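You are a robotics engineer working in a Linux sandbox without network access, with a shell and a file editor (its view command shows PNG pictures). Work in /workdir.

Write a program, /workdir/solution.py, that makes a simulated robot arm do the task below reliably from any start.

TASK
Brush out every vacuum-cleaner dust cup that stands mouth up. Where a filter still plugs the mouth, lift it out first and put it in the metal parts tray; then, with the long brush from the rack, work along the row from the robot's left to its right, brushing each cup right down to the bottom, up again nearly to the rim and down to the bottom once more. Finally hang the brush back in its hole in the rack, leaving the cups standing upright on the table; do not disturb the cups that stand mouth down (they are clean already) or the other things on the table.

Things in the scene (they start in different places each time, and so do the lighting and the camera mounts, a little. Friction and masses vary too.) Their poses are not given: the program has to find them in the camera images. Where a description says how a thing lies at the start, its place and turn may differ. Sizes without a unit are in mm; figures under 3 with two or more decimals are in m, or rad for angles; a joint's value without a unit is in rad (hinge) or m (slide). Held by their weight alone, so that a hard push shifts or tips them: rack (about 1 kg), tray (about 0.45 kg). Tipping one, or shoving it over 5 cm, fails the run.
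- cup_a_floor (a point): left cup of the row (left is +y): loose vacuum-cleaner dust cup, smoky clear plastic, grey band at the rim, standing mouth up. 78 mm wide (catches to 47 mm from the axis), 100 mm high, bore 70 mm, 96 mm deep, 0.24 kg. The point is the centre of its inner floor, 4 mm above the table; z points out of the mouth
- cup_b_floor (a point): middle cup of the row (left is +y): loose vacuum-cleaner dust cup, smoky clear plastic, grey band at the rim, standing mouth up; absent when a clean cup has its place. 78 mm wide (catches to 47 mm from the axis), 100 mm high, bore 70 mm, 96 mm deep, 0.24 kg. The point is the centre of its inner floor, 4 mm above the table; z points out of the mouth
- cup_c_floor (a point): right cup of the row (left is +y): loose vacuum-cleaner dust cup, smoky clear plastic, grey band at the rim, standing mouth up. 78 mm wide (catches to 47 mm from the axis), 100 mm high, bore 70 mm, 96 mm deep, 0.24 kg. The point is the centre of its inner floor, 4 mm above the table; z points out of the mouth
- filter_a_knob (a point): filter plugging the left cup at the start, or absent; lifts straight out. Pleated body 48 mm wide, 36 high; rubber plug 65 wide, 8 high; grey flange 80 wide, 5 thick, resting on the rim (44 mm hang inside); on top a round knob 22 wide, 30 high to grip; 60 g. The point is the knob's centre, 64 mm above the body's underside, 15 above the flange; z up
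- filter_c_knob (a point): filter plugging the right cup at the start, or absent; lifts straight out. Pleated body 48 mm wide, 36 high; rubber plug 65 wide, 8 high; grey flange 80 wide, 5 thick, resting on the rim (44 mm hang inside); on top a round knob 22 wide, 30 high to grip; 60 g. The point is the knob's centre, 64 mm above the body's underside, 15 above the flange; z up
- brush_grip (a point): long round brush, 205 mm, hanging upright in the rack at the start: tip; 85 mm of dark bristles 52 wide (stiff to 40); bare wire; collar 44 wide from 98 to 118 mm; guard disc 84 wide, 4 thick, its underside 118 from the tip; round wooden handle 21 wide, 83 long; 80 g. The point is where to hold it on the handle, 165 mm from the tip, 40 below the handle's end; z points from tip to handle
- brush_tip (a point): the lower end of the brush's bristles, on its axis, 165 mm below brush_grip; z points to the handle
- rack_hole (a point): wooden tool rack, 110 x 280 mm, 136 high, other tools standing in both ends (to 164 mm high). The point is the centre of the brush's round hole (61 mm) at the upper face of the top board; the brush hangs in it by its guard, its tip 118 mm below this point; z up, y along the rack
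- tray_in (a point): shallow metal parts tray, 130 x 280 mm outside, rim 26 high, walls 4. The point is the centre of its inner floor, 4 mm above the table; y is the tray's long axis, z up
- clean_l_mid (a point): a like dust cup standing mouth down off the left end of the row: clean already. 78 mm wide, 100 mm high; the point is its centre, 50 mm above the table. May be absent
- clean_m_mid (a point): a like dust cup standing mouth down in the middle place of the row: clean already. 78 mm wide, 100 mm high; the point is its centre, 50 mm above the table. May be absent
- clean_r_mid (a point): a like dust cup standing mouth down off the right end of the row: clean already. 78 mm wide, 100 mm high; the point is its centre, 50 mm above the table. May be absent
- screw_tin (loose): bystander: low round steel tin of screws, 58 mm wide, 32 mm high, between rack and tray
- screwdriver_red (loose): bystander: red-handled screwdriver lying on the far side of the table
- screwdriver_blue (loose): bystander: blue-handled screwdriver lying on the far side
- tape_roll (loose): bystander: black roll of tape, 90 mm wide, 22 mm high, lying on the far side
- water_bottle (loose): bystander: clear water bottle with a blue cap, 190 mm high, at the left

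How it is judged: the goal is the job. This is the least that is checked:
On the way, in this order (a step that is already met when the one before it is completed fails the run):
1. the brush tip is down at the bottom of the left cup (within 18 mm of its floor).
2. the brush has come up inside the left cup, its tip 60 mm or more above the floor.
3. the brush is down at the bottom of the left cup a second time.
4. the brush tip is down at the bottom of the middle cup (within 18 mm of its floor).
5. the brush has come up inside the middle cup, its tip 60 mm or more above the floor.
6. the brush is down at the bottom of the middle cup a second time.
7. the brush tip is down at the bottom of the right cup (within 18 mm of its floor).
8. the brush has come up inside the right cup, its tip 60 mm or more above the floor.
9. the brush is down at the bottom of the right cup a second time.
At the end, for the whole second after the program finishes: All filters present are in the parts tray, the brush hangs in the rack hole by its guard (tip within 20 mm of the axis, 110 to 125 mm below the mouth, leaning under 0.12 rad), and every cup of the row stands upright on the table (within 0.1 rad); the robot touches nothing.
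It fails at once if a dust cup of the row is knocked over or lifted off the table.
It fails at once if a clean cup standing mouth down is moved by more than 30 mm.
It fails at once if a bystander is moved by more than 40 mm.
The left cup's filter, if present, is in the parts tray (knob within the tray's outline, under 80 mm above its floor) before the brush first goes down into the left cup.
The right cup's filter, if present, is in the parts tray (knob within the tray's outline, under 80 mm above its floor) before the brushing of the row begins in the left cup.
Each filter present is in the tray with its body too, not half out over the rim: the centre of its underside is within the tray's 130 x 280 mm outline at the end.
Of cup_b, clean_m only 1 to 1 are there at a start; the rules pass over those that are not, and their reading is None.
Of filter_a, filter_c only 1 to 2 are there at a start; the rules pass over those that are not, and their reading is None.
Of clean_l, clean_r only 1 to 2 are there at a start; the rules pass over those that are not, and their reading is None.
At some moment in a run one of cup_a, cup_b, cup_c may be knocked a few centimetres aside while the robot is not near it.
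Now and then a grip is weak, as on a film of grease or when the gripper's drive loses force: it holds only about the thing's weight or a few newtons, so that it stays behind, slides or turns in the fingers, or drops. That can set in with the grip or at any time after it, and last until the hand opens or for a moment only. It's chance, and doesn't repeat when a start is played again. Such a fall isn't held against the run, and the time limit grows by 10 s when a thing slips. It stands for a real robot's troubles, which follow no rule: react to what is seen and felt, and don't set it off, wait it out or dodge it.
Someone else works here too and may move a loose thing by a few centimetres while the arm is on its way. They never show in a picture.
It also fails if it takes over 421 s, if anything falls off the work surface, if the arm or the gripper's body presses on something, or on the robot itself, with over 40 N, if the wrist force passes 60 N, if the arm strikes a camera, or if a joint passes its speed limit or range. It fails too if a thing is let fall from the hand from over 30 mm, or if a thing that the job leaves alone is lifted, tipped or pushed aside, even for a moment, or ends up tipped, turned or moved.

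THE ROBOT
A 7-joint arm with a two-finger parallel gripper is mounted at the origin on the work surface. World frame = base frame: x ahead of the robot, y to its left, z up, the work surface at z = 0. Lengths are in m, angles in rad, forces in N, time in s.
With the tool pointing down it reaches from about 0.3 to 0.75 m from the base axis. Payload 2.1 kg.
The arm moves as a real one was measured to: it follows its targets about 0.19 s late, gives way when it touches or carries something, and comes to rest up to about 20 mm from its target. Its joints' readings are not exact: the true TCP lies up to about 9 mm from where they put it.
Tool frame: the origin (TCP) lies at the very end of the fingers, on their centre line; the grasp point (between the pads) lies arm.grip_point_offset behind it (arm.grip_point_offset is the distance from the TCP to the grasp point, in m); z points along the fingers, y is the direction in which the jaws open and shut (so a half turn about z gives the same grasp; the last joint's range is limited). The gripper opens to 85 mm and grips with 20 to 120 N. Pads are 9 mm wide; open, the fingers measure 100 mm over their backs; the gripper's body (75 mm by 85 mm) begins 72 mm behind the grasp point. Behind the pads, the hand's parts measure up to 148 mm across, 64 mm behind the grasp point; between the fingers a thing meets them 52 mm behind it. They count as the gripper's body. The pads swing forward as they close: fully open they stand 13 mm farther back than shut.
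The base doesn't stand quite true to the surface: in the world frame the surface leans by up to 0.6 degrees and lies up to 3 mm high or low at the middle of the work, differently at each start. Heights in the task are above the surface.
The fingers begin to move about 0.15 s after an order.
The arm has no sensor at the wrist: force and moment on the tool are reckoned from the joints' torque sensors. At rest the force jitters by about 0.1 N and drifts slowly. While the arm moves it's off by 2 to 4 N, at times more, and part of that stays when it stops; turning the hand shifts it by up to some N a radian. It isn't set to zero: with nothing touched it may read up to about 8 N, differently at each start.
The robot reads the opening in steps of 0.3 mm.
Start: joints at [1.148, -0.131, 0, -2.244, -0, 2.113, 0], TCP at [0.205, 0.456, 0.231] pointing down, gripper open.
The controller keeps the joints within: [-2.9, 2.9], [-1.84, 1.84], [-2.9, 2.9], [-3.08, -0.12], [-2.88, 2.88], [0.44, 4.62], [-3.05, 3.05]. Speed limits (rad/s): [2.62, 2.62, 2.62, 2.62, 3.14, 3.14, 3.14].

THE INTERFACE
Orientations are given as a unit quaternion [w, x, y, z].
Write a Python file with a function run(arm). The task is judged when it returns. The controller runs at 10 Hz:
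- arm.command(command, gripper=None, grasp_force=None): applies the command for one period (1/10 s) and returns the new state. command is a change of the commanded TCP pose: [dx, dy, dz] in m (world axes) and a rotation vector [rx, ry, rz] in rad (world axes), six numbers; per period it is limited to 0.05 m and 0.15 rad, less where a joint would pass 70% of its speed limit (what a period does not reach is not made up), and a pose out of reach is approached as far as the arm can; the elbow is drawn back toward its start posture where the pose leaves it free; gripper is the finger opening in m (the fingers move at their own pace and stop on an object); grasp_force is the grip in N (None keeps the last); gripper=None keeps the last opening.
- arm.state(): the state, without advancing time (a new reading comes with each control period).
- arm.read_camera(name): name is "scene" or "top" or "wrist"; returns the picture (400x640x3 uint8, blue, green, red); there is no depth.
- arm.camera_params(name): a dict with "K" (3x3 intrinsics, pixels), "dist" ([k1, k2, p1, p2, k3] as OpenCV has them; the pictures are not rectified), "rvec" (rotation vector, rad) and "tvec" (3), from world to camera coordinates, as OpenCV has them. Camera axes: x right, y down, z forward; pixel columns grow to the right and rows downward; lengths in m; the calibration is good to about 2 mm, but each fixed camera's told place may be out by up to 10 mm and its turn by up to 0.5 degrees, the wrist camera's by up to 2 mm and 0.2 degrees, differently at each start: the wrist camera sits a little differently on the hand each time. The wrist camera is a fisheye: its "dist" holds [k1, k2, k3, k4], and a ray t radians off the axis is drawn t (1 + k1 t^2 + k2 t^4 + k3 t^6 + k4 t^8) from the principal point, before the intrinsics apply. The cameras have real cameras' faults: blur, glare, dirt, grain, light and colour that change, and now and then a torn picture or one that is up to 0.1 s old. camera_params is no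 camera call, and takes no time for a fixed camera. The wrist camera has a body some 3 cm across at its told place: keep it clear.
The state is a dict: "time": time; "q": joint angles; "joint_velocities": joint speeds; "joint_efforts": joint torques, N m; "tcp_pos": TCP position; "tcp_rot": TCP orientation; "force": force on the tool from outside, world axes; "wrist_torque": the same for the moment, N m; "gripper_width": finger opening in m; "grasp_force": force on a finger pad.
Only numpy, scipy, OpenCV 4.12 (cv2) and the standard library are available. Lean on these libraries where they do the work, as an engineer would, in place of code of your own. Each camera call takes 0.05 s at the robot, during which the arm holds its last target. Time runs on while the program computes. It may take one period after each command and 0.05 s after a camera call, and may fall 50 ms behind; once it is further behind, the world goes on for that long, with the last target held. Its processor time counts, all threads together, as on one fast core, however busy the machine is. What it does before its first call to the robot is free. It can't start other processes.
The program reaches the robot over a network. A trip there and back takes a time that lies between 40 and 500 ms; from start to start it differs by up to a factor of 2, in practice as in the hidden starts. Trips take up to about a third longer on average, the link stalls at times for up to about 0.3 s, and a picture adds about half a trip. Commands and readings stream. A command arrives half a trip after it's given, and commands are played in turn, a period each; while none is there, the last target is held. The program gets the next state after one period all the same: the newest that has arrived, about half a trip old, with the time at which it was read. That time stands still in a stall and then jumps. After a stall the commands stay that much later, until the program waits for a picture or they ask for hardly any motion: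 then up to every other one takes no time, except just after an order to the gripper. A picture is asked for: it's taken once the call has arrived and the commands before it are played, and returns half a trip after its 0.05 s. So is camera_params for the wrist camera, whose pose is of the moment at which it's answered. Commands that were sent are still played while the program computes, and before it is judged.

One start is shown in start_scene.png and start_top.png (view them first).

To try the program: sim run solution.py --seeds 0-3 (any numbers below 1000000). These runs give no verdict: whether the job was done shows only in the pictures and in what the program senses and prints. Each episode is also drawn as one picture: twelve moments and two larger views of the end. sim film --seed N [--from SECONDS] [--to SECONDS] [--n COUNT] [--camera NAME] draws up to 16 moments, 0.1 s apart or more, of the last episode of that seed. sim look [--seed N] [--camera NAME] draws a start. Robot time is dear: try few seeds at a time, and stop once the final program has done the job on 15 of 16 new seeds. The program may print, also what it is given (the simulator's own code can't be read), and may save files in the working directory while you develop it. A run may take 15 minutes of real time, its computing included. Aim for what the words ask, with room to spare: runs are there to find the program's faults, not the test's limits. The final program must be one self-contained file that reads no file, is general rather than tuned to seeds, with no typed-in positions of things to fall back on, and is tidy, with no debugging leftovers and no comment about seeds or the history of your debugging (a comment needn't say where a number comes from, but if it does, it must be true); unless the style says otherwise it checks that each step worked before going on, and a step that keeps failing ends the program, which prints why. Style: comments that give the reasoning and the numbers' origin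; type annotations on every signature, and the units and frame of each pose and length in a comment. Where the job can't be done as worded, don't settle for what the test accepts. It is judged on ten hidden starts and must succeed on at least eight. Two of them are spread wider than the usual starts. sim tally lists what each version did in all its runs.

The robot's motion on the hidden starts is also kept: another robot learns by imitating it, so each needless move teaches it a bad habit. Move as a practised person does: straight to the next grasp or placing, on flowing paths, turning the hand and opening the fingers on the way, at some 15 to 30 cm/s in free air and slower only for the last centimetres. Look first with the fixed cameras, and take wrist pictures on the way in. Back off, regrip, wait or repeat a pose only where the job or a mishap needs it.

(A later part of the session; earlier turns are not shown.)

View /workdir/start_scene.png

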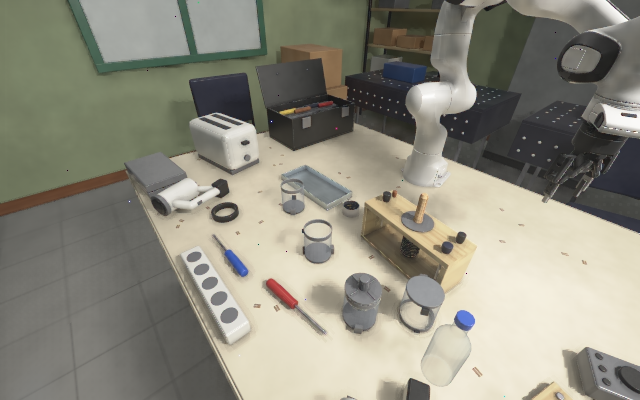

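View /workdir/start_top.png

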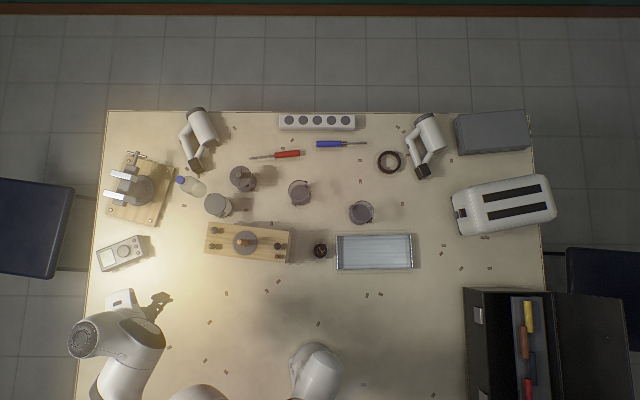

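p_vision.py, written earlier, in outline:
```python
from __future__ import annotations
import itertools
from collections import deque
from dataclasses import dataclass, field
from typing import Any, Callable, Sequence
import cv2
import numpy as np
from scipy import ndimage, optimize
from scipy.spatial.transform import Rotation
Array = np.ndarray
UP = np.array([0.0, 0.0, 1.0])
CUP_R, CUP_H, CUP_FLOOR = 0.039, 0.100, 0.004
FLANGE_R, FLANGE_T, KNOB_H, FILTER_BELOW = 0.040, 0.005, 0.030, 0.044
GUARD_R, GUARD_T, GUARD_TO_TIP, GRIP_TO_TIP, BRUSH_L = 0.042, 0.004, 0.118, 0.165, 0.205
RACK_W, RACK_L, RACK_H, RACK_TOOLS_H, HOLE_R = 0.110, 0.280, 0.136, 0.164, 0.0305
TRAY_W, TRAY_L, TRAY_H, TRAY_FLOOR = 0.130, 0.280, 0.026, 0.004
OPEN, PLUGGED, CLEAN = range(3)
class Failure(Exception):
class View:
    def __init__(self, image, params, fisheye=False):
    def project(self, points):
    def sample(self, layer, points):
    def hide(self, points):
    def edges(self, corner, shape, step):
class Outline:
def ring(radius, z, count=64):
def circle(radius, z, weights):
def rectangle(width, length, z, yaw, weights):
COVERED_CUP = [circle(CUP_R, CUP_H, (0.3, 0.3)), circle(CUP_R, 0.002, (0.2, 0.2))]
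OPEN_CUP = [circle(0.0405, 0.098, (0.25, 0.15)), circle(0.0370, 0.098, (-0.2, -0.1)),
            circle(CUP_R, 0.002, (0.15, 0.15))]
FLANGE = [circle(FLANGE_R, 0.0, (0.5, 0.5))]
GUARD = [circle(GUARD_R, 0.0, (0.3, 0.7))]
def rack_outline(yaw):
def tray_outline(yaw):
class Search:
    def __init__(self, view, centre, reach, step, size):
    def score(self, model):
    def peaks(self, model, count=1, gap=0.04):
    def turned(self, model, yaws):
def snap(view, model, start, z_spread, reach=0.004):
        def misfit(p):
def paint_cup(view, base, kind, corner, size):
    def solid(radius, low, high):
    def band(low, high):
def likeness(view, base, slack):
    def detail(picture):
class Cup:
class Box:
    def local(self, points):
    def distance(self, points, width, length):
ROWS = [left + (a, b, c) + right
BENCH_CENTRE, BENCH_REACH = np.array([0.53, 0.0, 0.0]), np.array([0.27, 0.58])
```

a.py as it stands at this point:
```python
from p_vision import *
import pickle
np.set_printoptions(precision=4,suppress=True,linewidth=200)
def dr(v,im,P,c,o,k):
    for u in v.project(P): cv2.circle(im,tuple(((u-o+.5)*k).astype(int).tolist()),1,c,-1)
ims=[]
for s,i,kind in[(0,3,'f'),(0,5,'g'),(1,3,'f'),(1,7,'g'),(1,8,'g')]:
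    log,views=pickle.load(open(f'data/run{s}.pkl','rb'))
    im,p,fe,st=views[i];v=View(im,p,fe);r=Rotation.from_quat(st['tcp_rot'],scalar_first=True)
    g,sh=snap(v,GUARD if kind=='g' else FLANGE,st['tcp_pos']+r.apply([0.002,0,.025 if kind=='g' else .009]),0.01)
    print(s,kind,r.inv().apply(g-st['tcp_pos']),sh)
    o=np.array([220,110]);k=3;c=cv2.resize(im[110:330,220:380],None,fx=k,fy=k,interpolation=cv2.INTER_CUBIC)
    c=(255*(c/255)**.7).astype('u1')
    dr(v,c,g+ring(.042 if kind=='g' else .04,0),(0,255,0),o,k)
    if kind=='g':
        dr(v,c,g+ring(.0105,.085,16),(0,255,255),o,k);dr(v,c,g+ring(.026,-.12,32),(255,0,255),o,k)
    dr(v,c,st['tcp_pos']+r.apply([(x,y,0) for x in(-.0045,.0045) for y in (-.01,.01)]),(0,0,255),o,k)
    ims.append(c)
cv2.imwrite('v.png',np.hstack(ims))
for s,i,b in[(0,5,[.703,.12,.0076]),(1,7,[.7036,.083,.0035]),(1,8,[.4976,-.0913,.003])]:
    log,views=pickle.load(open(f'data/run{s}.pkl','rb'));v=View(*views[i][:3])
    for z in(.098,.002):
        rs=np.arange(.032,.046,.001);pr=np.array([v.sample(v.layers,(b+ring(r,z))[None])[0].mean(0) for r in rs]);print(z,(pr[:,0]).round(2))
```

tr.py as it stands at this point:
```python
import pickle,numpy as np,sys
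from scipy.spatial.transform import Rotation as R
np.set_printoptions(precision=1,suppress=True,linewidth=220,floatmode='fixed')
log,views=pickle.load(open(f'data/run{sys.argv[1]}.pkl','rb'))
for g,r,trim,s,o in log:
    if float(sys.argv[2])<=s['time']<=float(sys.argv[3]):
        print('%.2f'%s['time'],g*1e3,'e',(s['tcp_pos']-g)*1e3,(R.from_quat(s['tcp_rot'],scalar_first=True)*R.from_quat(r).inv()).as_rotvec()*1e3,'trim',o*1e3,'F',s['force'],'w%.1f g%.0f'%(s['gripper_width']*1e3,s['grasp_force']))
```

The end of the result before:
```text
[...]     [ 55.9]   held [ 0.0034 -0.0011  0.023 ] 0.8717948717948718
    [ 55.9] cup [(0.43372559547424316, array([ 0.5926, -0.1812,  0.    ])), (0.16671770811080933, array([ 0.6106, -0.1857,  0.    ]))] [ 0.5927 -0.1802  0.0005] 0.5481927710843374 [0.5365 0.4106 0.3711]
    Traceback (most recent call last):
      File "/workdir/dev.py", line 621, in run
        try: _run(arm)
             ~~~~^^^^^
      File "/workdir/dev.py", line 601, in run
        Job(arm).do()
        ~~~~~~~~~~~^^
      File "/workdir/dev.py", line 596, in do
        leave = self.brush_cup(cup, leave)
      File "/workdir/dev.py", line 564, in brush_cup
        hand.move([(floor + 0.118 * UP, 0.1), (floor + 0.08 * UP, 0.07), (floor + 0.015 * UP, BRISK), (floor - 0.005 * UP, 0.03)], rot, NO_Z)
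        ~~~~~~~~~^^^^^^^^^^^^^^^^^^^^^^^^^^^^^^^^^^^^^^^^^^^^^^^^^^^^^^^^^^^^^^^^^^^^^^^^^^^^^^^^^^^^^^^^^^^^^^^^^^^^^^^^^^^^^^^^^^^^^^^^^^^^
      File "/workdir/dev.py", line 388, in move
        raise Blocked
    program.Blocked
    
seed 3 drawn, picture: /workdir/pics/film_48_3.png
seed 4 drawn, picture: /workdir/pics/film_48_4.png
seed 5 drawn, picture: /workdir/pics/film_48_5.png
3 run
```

```bash
cd /workdir; cat > a.py <<'E'
from p_vision import *
import pickle,re
np.set_printoptions(precision=1,suppress=True,linewidth=200)
T={3:[('F',[.6714,.2132,.111],2),('G',[.5408,-.2864,.14],8)],4:[('F',[.6238,.1213,.106],2),('F',[.6572,-.1789,.109],8),('G',[.4536,.1573,.14],14)],5:[('F',[.5926,-.1767,.1025],2),('G',[.4121,.1152,.1385],8)]}
for s in T:
    log,views=pickle.load(open(f'data/run{s}.pkl','rb'))
    for k,p,i0 in T[s]:
        for i in range(i0,i0+6):
            im,pa,fe,st=views[i];v=View(im,pa,fe);r=Rotation.from_quat(st['tcp_rot'],scalar_first=True)
            p0=np.array(p) if i<i0+4 else st['tcp_pos']+r.apply(h)
            g,sh=snap(v,GUARD if k=='G' else FLANGE,p0,0.01);h=r.inv().apply(g-st['tcp_pos'])
            ex=''
            if k=='G' and i<i0+2:
                sc,b,y=Search(v,g-.138*UP,.02,.002,.16).turned(rack_outline,np.radians(np.arange(-10,10,1.)));b2,sh2=snap(v,rack_outline(y),b,0);ex='rack-guard %s %.2f'%((b2-g)[:2]*1e3,sh2)
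            print(s,k,i-i0,'dworld(tool axes)',r.inv().apply(g-p)*1e3 if i<i0+4 else '','inhand',h*1e3,round(sh,2),ex)
E
python3 a.py; python3 tr.py 5 55 61; python3 tr.py 3 50 55
```

```text
3 F 0 dworld(tool axes) [2.5 0.4 2.7] inhand [-21.2  -1.6  85.7] 0.77 
3 F 1 dworld(tool axes) [3.3 0.  2.9] inhand [-20.4  -2.   85.9] 0.73 
3 F 2 dworld(tool axes) [ 4.9 -0.8  1. ] inhand [4.8 0.4 7.9] 0.75 
3 F 3 dworld(tool axes) [ 5.1 -1.   1.3] inhand [ 5.1 -0.3  8.6] 0.75 
3 F 4 dworld(tool axes)  inhand [ 5.4 -0.5  9. ] 0.8 
3 F 5 dworld(tool axes)  inhand [ 5.3 -0.6  9.1] 0.78 
3 G 0 dworld(tool axes) [-0.1  0.  -0.1] inhand [-25.2  -1.2 109.8] 1.0 rack-guard [ 2.6 -0.8] 0.79
3 G 1 dworld(tool axes) [ 0.8 -0.3 -0.2] inhand [-24.3  -1.6 109.7] 1.0 rack-guard [ 2.5 -1. ] 0.78
3 G 2 dworld(tool axes) [ 4.  -0.8  0.1] inhand [ 1.6 -0.7 24.3] 0.81 
3 G 3 dworld(tool axes) [ 3.8 -0.  -0.6] inhand [ 1.5 -0.3 24.1] 0.75 
3 G 4 dworld(tool axes)  inhand [ 2.  -0.5 23.1] 0.67 
3 G 5 dworld(tool axes)  inhand [ 2.  -0.5 22.9] 0.72 
4 F 0 dworld(tool axes) [-0.  -0.1 -0.5] inhand [-24.8   7.8  87.6] 0.92 
4 F 1 dworld(tool axes) [ 0.5 -0.6 -1.5] inhand [-23.8   7.   86.6] 0.95 
4 F 2 dworld(tool axes) [ 2.9 -1.2 -2.3] inhand [1.1 0.4 4.4] 0.62 
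4 F 3 dworld(tool axes) [ 2.9 -0.9 -2.9] inhand [ 1.2 -0.7  4.4] 0.75 
4 F 4 dworld(tool axes)  inhand [ 1.1 -0.8  5. ] 0.83 
4 F 5 dworld(tool axes)  inhand [ 1.1 -0.8  5.1] 0.86 
4 F 0 dworld(tool axes) [-0.1 -0.1 -0.2] inhand [-28.8  22.   86.9] 0.91 
4 F 1 dworld(tool axes) [ 0.  -0.2  0.3] inhand [-28.7  21.9  87.4] 0.89 
4 F 2 dworld(tool axes) [ 2.5 -1.8 -0.2] inhand [ 1.8 -2.5  6.5] 0.81 
4 F 3 dworld(tool axes) [-0.1 -0.9 -3.9] inhand [-1.1 -1.8  3.1] 0.67 
4 F 4 dworld(tool axes)  inhand [ 1.2 -1.1  5.9] 0.73 
4 F 5 dworld(tool axes)  inhand [ 1.4 -0.9  6.3] 0.72 
4 G 0 dworld(tool axes) [-0.1 -0.  -0. ] inhand [-25.8  17.6 110.4] 0.92 rack-guard [-1.2 -2.8] 0.46
4 G 1 dworld(tool axes) [-0.2  0.2  0.6] inhand [-26.2  17.8 111. ] 0.92 rack-guard [-1.3 -2.3] 0.43
4 G 2 dworld(tool axes) [ 3.8 -0.7 -1.3] inhand [ 3.5 -1.  23.9] 0.77 
4 G 3 dworld(tool axes) [ 3.7  0.3 -1.3] inhand [ 3.5 -0.4 24.1] 0.75 
4 G 4 dworld(tool axes)  inhand [ 2.9 -0.9 21.3] 0.69 
4 G 5 dworld(tool axes)  inhand [ 2.7 -0.9 21. ] 0.67 
5 F 0 dworld(tool axes) [-0.1 -0.1 -0.4] inhand [-22.6   1.3  89.6] 0.92 
5 F 1 dworld(tool axes) [ 1.   0.3 -1.3] inhand [-22.    1.5  89. ] 0.89 
5 F 2 dworld(tool axes) [ 4.3 -0.  -2.7] inhand [2.3 0.2 4.9] 0.75 
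5 F 3 dworld(tool axes) [ 4.1 -0.9 -2.4] inhand [ 2.  -1.1  5.7] 0.72 
5 F 4 dworld(tool axes)  inhand [ 2.5 -1.3  5.7] 0.53 
5 F 5 dworld(tool axes)  inhand [ 2.4 -1.4  5.3] 0.56 
5 G 0 dworld(tool axes) [-0.1 -0.1 -0.3] inhand [-29.6   5.5 111.1] 1.0 rack-guard [ 1.6 -0.8] 0.46
5 G 1 dworld(tool axes) [-0.2 -0.1  0.1] inhand [-29.9   5.5 111.5] 1.0 rack-guard [3.1 1.2] 0.54
5 G 2 dworld(tool axes) [ 3.6 -0.4 -0.8] inhand [ 3.3  0.2 24.8] 0.78 
5 G 3 dworld(tool axes) [ 3.2 -1.2 -1.8] inhand [ 3.2 -1.2 24.5] 0.7 
5 G 4 dworld(tool axes)  inhand [ 3.8 -0.6 24.4] 0.66 
5 G 5 dworld(tool axes)  inhand [ 3.7 -0.7 24.1] 0.69 
55.92 [ 605.3 -134.2  281.0] e [ 1.7 -1.5 -2.8] [ 3.6 -0.5 28.1] trim [-0.6 -1.0  5.5 -6.8 -7.1 -0.6] F [-0.9 -2.9  0.5] w19.4 g49
56.02 [ 604.7 -136.3  280.4] e [ 2.3  0.6 -2.2] [ 3.6 -0.4 31.2] trim [-0.8 -0.7  5.5 -7.3 -7.0 -4.0] F [-1.0 -2.9  0.4] w19.4 g49
56.15 [ 603.7 -140.1  279.4] e [ 3.3  4.4 -1.2] [ 3.6 -0.5 37.0] trim [-0.9 -0.5  5.5 -7.7 -7.0 -7.0] F [-1.0 -2.9  0.4] w19.4 g49
56.28 [ 602.2 -145.6  277.9] e [ 4.8 10.0  0.3] [ 3.6 -0.5 45.3] trim [-1.1 -0.3  5.5 -8.0 -6.9 -9.4] F [-1.1 -2.9  0.4] w19.4 g49
56.38 [ 600.2 -152.9  276.0] e [ 6.8 17.2  2.2] [ 3.6 -0.5 56.3] trim [ -1.3  -0.4   5.5  -8.3  -6.9 -12.2] F [-0.9 -3.1  0.5] w19.4 g49
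56.48 [ 598.0 -160.9  273.3] e [ 9.0 25.2  4.9] [ 3.6 -0.6 66.4] trim [ -1.5  -0.4   5.5  -8.6  -6.8 -14.9] F [-1.2 -2.8  0.5] w19.4 g49
56.58 [ 596.1 -168.1  269.8] e [11.0 32.5  8.4] [ 3.7 -0.5 70.7] trim [ -1.7  -0.4   5.5  -9.0  -6.8 -17.4] F [-0.6 -4.5  0.2] w19.4 g49
56.68 [ 594.5 -173.6  265.5] e [12.2 36.9 12.7] [ 3.7 -0.5 73.7] trim [ -1.9  -0.5   5.5  -9.3  -6.8 -19.0] F [-0.6 -3.9 -0.1] w19.4 g49
56.78 [ 593.5 -177.4  260.3] e [11.9 37.2 17.0] [ 4.0  0.7 73.1] trim [ -2.1  -0.5   5.5  -9.6  -6.7 -20.2] F [ 1.0 -2.3 -0.8] w19.4 g49
56.86 [ 592.9 -179.5  254.3] e [11.1 34.6 21.5] [ 4.1  1.1 68.4] trim [ -2.2  -0.5   5.5 -10.0  -6.9 -21.4] F [-1.4 -3.5 -2.2] w19.4 g49
56.98 [ 592.8 -180.2  247.4] e [ 7.9 24.4 25.4] [ 4.2  1.7 51.3] trim [ -2.3  -0.5   5.5 -10.3  -7.0 -22.6] F [ 2.3 -2.2 -0.0] w19.4 g49
57.07 [ 592.8 -180.2  239.5] e [ 5.5 16.5 31.0] [ 4.2  1.7 38.5] trim [ -2.4  -0.5   5.5 -10.6  -7.2 -23.7] F [-0.2 -2.5 -2.9] w19.4 g49
57.17 [ 592.8 -180.2  230.5] e [ 2.7  8.0 36.7] [ 4.0  1.3 24.7] trim [ -2.5  -0.5   5.5 -11.0  -7.4 -24.7] F [-0.0 -2.5 -1.8] w19.4 g49
57.19 [ 592.8 -180.2  220.4] e [ 2.0  6.2 45.9] [ 4.0  1.2 22.4] trim [ -2.5  -0.5   5.5 -11.3  -7.5 -25.5] F [ 1.0 -3.5 -2.2] w19.4 g49
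57.28 [ 592.8 -180.2  209.2] e [ 0.0  1.0 53.4] [ 3.7  0.8 14.1] trim [ -2.5  -0.4   5.5 -11.6  -7.5 -26.3] F [ 0.1 -3.5 -1.2] w19.4 g49
57.48 [ 592.8 -180.2  197.4] e [-2.3 -2.8 56.8] [ 3.1 -0.3  7.9] trim [ -2.4  -0.2   5.5 -11.9  -7.6 -26.6] F [ 0.6 -2.6  0.3] w19.4 g49
57.58 [ 592.8 -180.2  186.2] e [-2.8 -2.7 62.3] [ 2.5 -1.3  8.6] trim [ -2.1   0.2   5.5 -12.2  -7.5 -26.7] F [-0.1 -2.1 -0.6] w19.4 g49
57.67 [ 592.8 -180.2  176.5] e [-1.9 -2.7 68.4] [ 1.1 -5.4  8.6] trim [ -1.8   0.4   5.5 -12.3  -7.3 -26.9] F [-0.6 -2.2  5.4] w19.4 g49
57.77 [ 592.8 -180.2  168.7] e [-1.4 -2.6 76.0] [ 0.6 -7.2  5.8] trim [ -1.7   0.6   5.5 -12.3  -6.8 -27.1] F [-3.1 -2.8 14.2] w19.4 g50
57.86 [ 592.8 -180.2  162.7] e [-1.3 -2.6 81.9] [ 0.3 -9.2  2.5] trim [ -1.6   0.8   5.5 -12.3  -6.1 -27.1] F [-4.4 -3.2 19.4] w19.4 g51
57.96 [ 592.8 -180.2  158.3] e [-1.3 -2.5 86.0] [ -0.3 -13.7  -2.3] trim [ -1.5   0.9   5.5 -12.3  -5.3 -26.7] F [-5.5 -2.1 24.5] w19.4 g51
58.08 [ 592.8 -180.2  155.0] e [-1.3 -2.2 89.1] [ -1.3 -21.0  -8.1] trim [ -1.5   1.1   5.5 -12.3  -4.1 -25.9] F [-7.9 -2.5 30.5] w19.4 g52
50.08 [701.2  90.0 158.0] e [ 0.9  2.5 58.1] [2.3 0.7 1.9] trim [ -2.9  -0.0   5.2 -10.0  -6.8   6.1] F [ 0.6 -1.3 -0.0] w19.4 g49
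50.18 [701.2  90.0 154.8] e [ 0.2  2.2 50.1] [1.9 1.0 1.5] trim [ -2.9  -0.2   5.2 -10.1  -6.9   6.2] F [ 1.2  1.0 -0.5] w19.4 g49
50.26 [701.2  90.0 152.0] e [-0.3  1.9 44.0] [1.6 1.3 1.3] trim [ -2.8  -0.3   5.2 -10.3  -7.0   6.3] F [ 1.4 -0.5 -0.6] w19.4 g49
50.39 [701.2  90.0 149.8] e [-1.3  1.4 31.0] [0.8 2.3 0.7] trim [ -2.7  -0.4   5.2 -10.4  -7.2   6.4] F [ 1.2 -0.2 -0.9] w19.4 g49
50.49 [701.2  90.0 148.0] e [-2.0  1.0 22.9] [0.3 3.2 0.4] trim [ -2.6  -0.5   5.2 -10.4  -7.4   6.5] F [ 1.2  0.3 -0.5] w19.4 g49
50.58 [701.2  90.0 146.8] e [-2.6  0.8 17.0] [-0.1  3.7  0.2] trim [ -2.4  -0.6   5.2 -10.4  -7.7   6.6] F [2.2 0.3 0.0] w19.4 g49
50.68 [701.2  90.0 146.2] e [-3.0  0.5 11.9] [-0.3  3.8  0.0] trim [ -2.1  -0.6   5.2 -10.3  -8.1   6.6] F [ 1.6  1.9 -0.9] w19.4 g49
50.78 [701.2  90.0 146.0] e [-3.4  0.4  8.4] [-0.5  3.5 -0.1] trim [ -1.7  -0.7   5.2 -10.3  -8.5   6.7] F [ 0.9  1.2 -0.3] w19.4 g49
50.88 [701.2  90.0 146.0] e [-2.9  0.4  7.9] [-0.3  1.8 -0.1] trim [ -1.4  -0.7   5.2 -10.2  -8.8   6.7] F [-0.9  0.8  1.2] w19.4 g50
50.97 [701.2  90.0 146.0] e [-2.9  0.4  7.9] [-0.3  1.5 -0.2] trim [ -1.1  -0.7   5.2 -10.2  -8.9   6.8] F [-1.2  0.5  3.1] w19.4 g50
51.07 [701.2  90.0 146.0] e [-2.9  0.4  7.8] [-0.3  1.4 -0.2] trim [ -0.9  -0.8   5.2 -10.2  -9.0   6.8] F [-1.3  0.8  4.7] w19.4 g50
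51.17 [701.2  90.0 146.0] e [-2.8  0.4  7.8] [-0.3  1.3 -0.2] trim [ -0.6  -0.8   5.2 -10.2  -9.0   6.9] F [-1.8  0.7  5.4] w19.4 g50
51.29 [701.2  90.0 146.0] e [-2.8  0.4  7.8] [-0.3  1.2 -0.2] trim [ -0.4  -0.9   5.2 -10.1  -9.1   6.9] F [-1.6  0.8  5.6] w19.4 g50
51.35 [701.2  90.0 147.0] e [-2.8  0.4  6.8] [-0.3  1.2 -0.1] trim [ -0.1  -0.9   5.2 -10.1  -9.3   6.9] F [-1.7  0.7  5.6] w19.4 g50
51.43 [701.2  90.0 149.9] e [-2.8  0.4  3.9] [-0.4  1.2 -0.1] trim [  0.2  -0.9   5.2 -10.1  -9.4   6.9] F [-2.0  1.0  5.5] w19.4 g50
51.59 [701.2  90.0 155.2] e [-2.8  0.4 -1.4] [-0.5  1.1  0.1] trim [  0.4  -1.0   5.2 -10.0  -9.5   6.9] F [-1.8  0.9  5.3] w19.4 g50
51.65 [701.2  90.0 162.9] e [-2.8  0.4 -9.1] [-0.6  1.1  0.1] trim [  0.7  -1.0   5.2 -10.0  -9.6   6.9] F [-2.1  0.9  4.9] w19.4 g50
51.75 [701.2  90.0 173.0] e [ -2.8   0.5 -19.2] [-0.7  1.1  0.4] trim [ 0.9 -1.1  5.2 -9.9 -9.7  6.9] F [-2.1  0.7  5.3] w19.4 g50
51.88 [701.2  90.0 185.0] e [ -2.8   0.5 -31.2] [-0.9  1.0  0.6] trim [ 1.2 -1.1  5.2 -9.8 -9.8  6.8] F [-1.9  0.7  5.0] w19.4 g50
51.99 [701.2  90.0 198.0] e [ -2.7   0.5 -44.2] [-1.1  0.9  0.8] trim [ 1.5 -1.1  5.2 -9.7 -9.9  6.8] F [-1.7  0.4  4.8] w19.4 g50
52.07 [701.2  90.0 210.4] e [ -2.6   0.6 -56.5] [-1.2  0.6  1.1] trim [ 1.7 -1.2  5.2 -9.6 -9.9  6.7] F [-0.6  0.6  1.9] w19.4 g50
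52.17 [701.2  90.0 220.3] e [ -2.4   0.5 -66.0] [-1.7 -0.2  1.6] trim [  1.9  -1.2   5.2  -9.5 -10.0   6.6] F [-0.1  1.0 -1.3] w19.4 g49
52.28 [701.2  90.0 226.0] e [ -1.0   0.6 -69.2] [-2.1 -2.7  2.1] trim [ 2.1 -1.3  5.2 -9.4 -9.9  6.4] F [ 0.6  1.1 -3.6] w19.4 g49
52.39 [701.2  90.0 227.0] e [  0.6   0.9 -64.1] [-2.3 -3.2  2.6] trim [ 2.1 -1.3  5.2 -9.2 -9.6  6.2] F [-0.5  0.3 -0.5] w19.4 g49
52.49 [701.2  90.0 223.1] e [  2.2   1.3 -51.4] [-2.3 -3.4  3.2] trim [ 1.9 -1.4  5.2 -9.0 -9.3  6.0] F [ 1.9  0.4 -0.5] w19.4 g49
52.57 [701.2  90.0 214.7] e [  2.9   1.5 -34.4] [-2.3 -3.6  3.7] trim [ 1.7 -1.5  5.2 -8.9 -9.1  5.8] F [-0.7 -0.2 -2.9] w19.4 g49
52.67 [701.2  90.0 203.1] e [ 3.6  1.8 -8.3] [-2.0 -4.5  4.3] trim [ 1.4 -1.6  5.2 -8.7 -8.8  5.5] F [ 1.0 -2.0 -1.1] w19.4 g49
52.77 [701.2  90.0 191.1] e [ 3.8  2.1 17.3] [-1.7 -5.7  4.9] trim [ 1.0 -1.8  5.2 -8.5 -8.3  5.0] F [ 2.3 -1.8 -0.8] w19.4 g49
52.86 [701.2  90.0 180.6] e [ 3.8  2.2 37.6] [-1.4 -7.1  5.2] trim [ 0.6 -2.1  5.2 -8.4 -7.7  4.5] F [ 1.0 -0.5 -2.0] w19.4 g49
52.97 [701.2  90.0 172.0] e [ 3.9  2.3 54.6] [-1.2 -8.6  5.6] trim [ 0.2 -2.3  5.2 -8.3 -6.9  3.9] F [1.5 0.4 1.2] w19.4 g49
53.06 [701.2  90.0 165.2] e [ 4.2  2.3 63.2] [ -1.0 -10.4   5.6] trim [-0.1 -2.5  5.2 -8.2 -6.0  3.4] F [ 0.8  0.0 -0.3] w19.4 g49
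53.12 [701.2  90.0 160.2] e [ 3.6  2.1 67.0] [-1.4 -8.6  5.5] trim [-0.4 -2.7  5.2 -8.1 -5.1  3.0] F [ 0.9 -0.8 -1.6] w19.4 g49
53.27 [701.2  90.0 156.5] e [ 1.9  1.3 59.3] [-2.3 -4.3  4.7] trim [-0.7 -2.8  5.2 -8.0 -4.5  2.6] F [0.4 1.8 0.6] w19.4 g49
53.39 [701.2  90.0 153.7] e [ 1.6  0.8 47.9] [-3.0 -2.3  4.0] trim [-0.7 -2.9  5.2 -7.8 -4.4  2.3] F [ 1.6  1.3 -0.9] w19.4 g49
53.48 [701.2  90.0 151.1] e [ 1.2  0.4 38.1] [-3.7 -0.5  3.6] trim [-0.8 -2.9  5.2 -7.5 -4.4  2.1] F [ 1.2 -0.2 -2.0] w19.4 g49
53.56 [701.2  90.0 149.0] e [ 0.8  0.1 30.8] [-4.2  1.2  3.3] trim [-0.8 -2.9  5.2 -7.2 -4.5  1.8] F [ 1.2  0.1 -0.9] w19.4 g49
53.69 [701.2  90.0 147.5] e [-0.0 -0.4 19.1] [-5.0  3.3  2.8] trim [-0.9 -2.9  5.2 -6.7 -4.8  1.5] F [ 0.7 -0.3 -0.2] w19.4 g49
53.77 [701.2  90.0 146.6] e [-0.5 -0.6 14.8] [-5.3  4.1  2.6] trim [-0.8 -2.8  5.2 -6.2 -5.2  1.3] F [ 1.2 -1.3 -0.7] w19.4 g49
53.87 [701.2  90.0 146.1] e [-1.0 -0.9 10.5] [-5.6  4.6  2.2] trim [-0.8 -2.7  5.2 -5.7 -5.7  1.1] F [ 1.5  0.3 -1.9] w19.4 g49
53.99 [701.2  90.0 146.0] e [-1.0 -1.1  8.0] [-5.5  3.4  1.9] trim [-0.6 -2.6  5.2 -5.2 -6.1  0.9] F [0.6 0.7 3.0] w19.4 g49
54.08 [701.2  90.0 146.0] e [-0.9 -1.2  8.0] [-5.5  3.0  1.8] trim [-0.5 -2.5  5.2 -4.6 -6.4  0.8] F [-0.2  0.5  5.1] w19.4 g50
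54.18 [701.2  90.0 146.0] e [-0.9 -1.2  7.9] [-5.5  2.9  1.9] trim [-0.4 -2.4  5.2 -4.1 -6.6  0.6] F [-0.3  0.1  6.7] w19.4 g50
54.27 [701.2  90.0 146.0] e [-0.8 -1.2  7.9] [-5.5  2.7  1.8] trim [-0.4 -2.3  5.2 -3.6 -6.8  0.4] F [-0.8 -0.0  7.9] w19.4 g50
54.33 [701.2  90.0 146.0] e [-0.8 -1.2  7.9] [-5.5  2.7  1.8] trim [-0.3 -2.2  5.2 -3.1 -7.1  0.3] F [-0.8  0.2  8.4] w19.4 g50
54.42 [701.2  90.0 146.0] e [-0.8 -1.2  7.9] [-5.4  2.6  1.8] trim [-0.2 -2.1  5.2 -2.6 -7.3  0.1] F [-1.2  0.2  8.8] w19.4 g50
54.59 [701.2  90.0 147.2] e [-0.8 -1.2  6.6] [-5.1  2.5  1.7] trim [-0.2 -1.9  4.2 -2.1 -7.6 -0.1] F [-1.3  0.2  9.2] w19.4 g50
54.69 [701.2  90.0 150.8] e [-0.7 -1.2  3.1] [-4.8  2.5  1.9] trim [-0.1 -1.8  3.2 -1.6 -7.8 -0.2] F [-1.3 -0.0  9.5] w19.4 g50
54.77 [701.2  90.0 157.3] e [-0.7 -1.3 -3.4] [-4.7  2.5  2.3] trim [-0.0 -1.7  2.3 -1.2 -8.0 -0.4] F [-1.3  0.1  9.3] w19.4 g50
54.83 [701.2  90.0 166.8] e [ -0.4  -1.2 -12.9] [-4.4  1.5  2.9] trim [ 0.1 -1.6  1.7 -0.8 -8.3 -0.5] F [-1.2 -0.7  8.7] w19.4 g50
54.98 [701.2  90.0 179.2] e [ -0.0  -1.2 -25.4] [-4.0 -0.0  3.6] trim [ 0.1 -1.5  1.7 -0.4 -8.4 -0.7] F [-1.7 -1.0  7.9] w19.4 g50
```

```bash
cd /workdir; cat > a.py <<'E'
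from p_vision import *
import pickle,re
np.set_printoptions(precision=1,suppress=True,linewidth=200)
log,pics=pickle.load(open('data/probe1.pkl','rb'))
for m,p,ii in[(FLANGE,[.643,-.21,.109],(3,4,5,6)),(GUARD,[.412,.295,.146],(0,1,8,9))]:
  for i in ii:
    v=View(pics[i][0],pics[i][1],True);st=pics[i][3]
    sc,q=Search(v,np.array(p),.02,.001,.045).peaks(m)[0]
    g,sh=snap(v,m,q,0.02);g0,_=snap(v,m,q,0);print(i,'tcp',st['tcp_pos']*1e3,'eye',v.eye*1e3,g*1e3,g0*1e3,round(sh,2))
# overlays
ims=[]
log,views=pickle.load(open('data/run5.pkl','rb'))
for i in (9,10):
    v=View(*views[i][:3]);g0=np.array([.4121,.1152,.1385]);g,_=snap(v,GUARD,g0,.01);o=(v.project(g)-70).astype(int);k=6
    c=cv2.resize(v.image[o[1]:o[1]+140,o[0]:o[0]+140],None,fx=k,fy=k,interpolation=cv2.INTER_CUBIC)
    for P,col in((g0,(0,0,255)),(g,(0,255,0))):
        for u in v.project(P+ring(.042,0)): cv2.circle(c,tuple(((u-o+.5)*k).astype(int).tolist()),2,col,-1)
    ims.append(c)
cv2.imwrite('v.png',np.hstack(ims))
E
python3 a.py
```

View /workdir/v.png

```text
3 tcp [ 643.4 -168.2  243.3] eye [ 617.9 -244.7  415.3] [ 642.4 -214.2  108.1] [ 642.3 -214.3  109. ] 0.95
4 tcp [ 643.4 -186.8  172.8] eye [ 621.8 -265.7  344.1] [ 641.9 -211.9  109.2] [ 642.  -211.9  109. ] 0.92
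5 tcp [ 604.9 -297.8  240.3] eye [ 578.6 -375.9  411.5] [ 637.5 -217.4  111.1] [ 638.  -216.3  109. ] 0.94
6 tcp [ 448.6 -169.5  194. ] eye [ 429.7 -252.6  363.7] [ 645.5 -211.   109.5] [ 646.  -210.8  109. ] 0.69
0 tcp [407.9 332.6 293.7] eye [382.  252.7 464. ] [415.3 294.2 146.3] [415.5 294.2 146. ] 1.0
1 tcp [678.8 173.8 243.3] eye [653.4  94.5 414.1] [405.9 294.2 137.3] [412.7 288.3 146. ] 0.89
8 tcp [405.9 299.4 274.8] eye [328.6 318.9 447.2] [416.8 292.9 145.9] [416.9 292.9 146. ] 0.91
9 tcp [405.7 299.4 274.8] eye [328.6 318.9 447.3] [417.2 293.  145.3] [417.  293.1 146. ] 0.89
```

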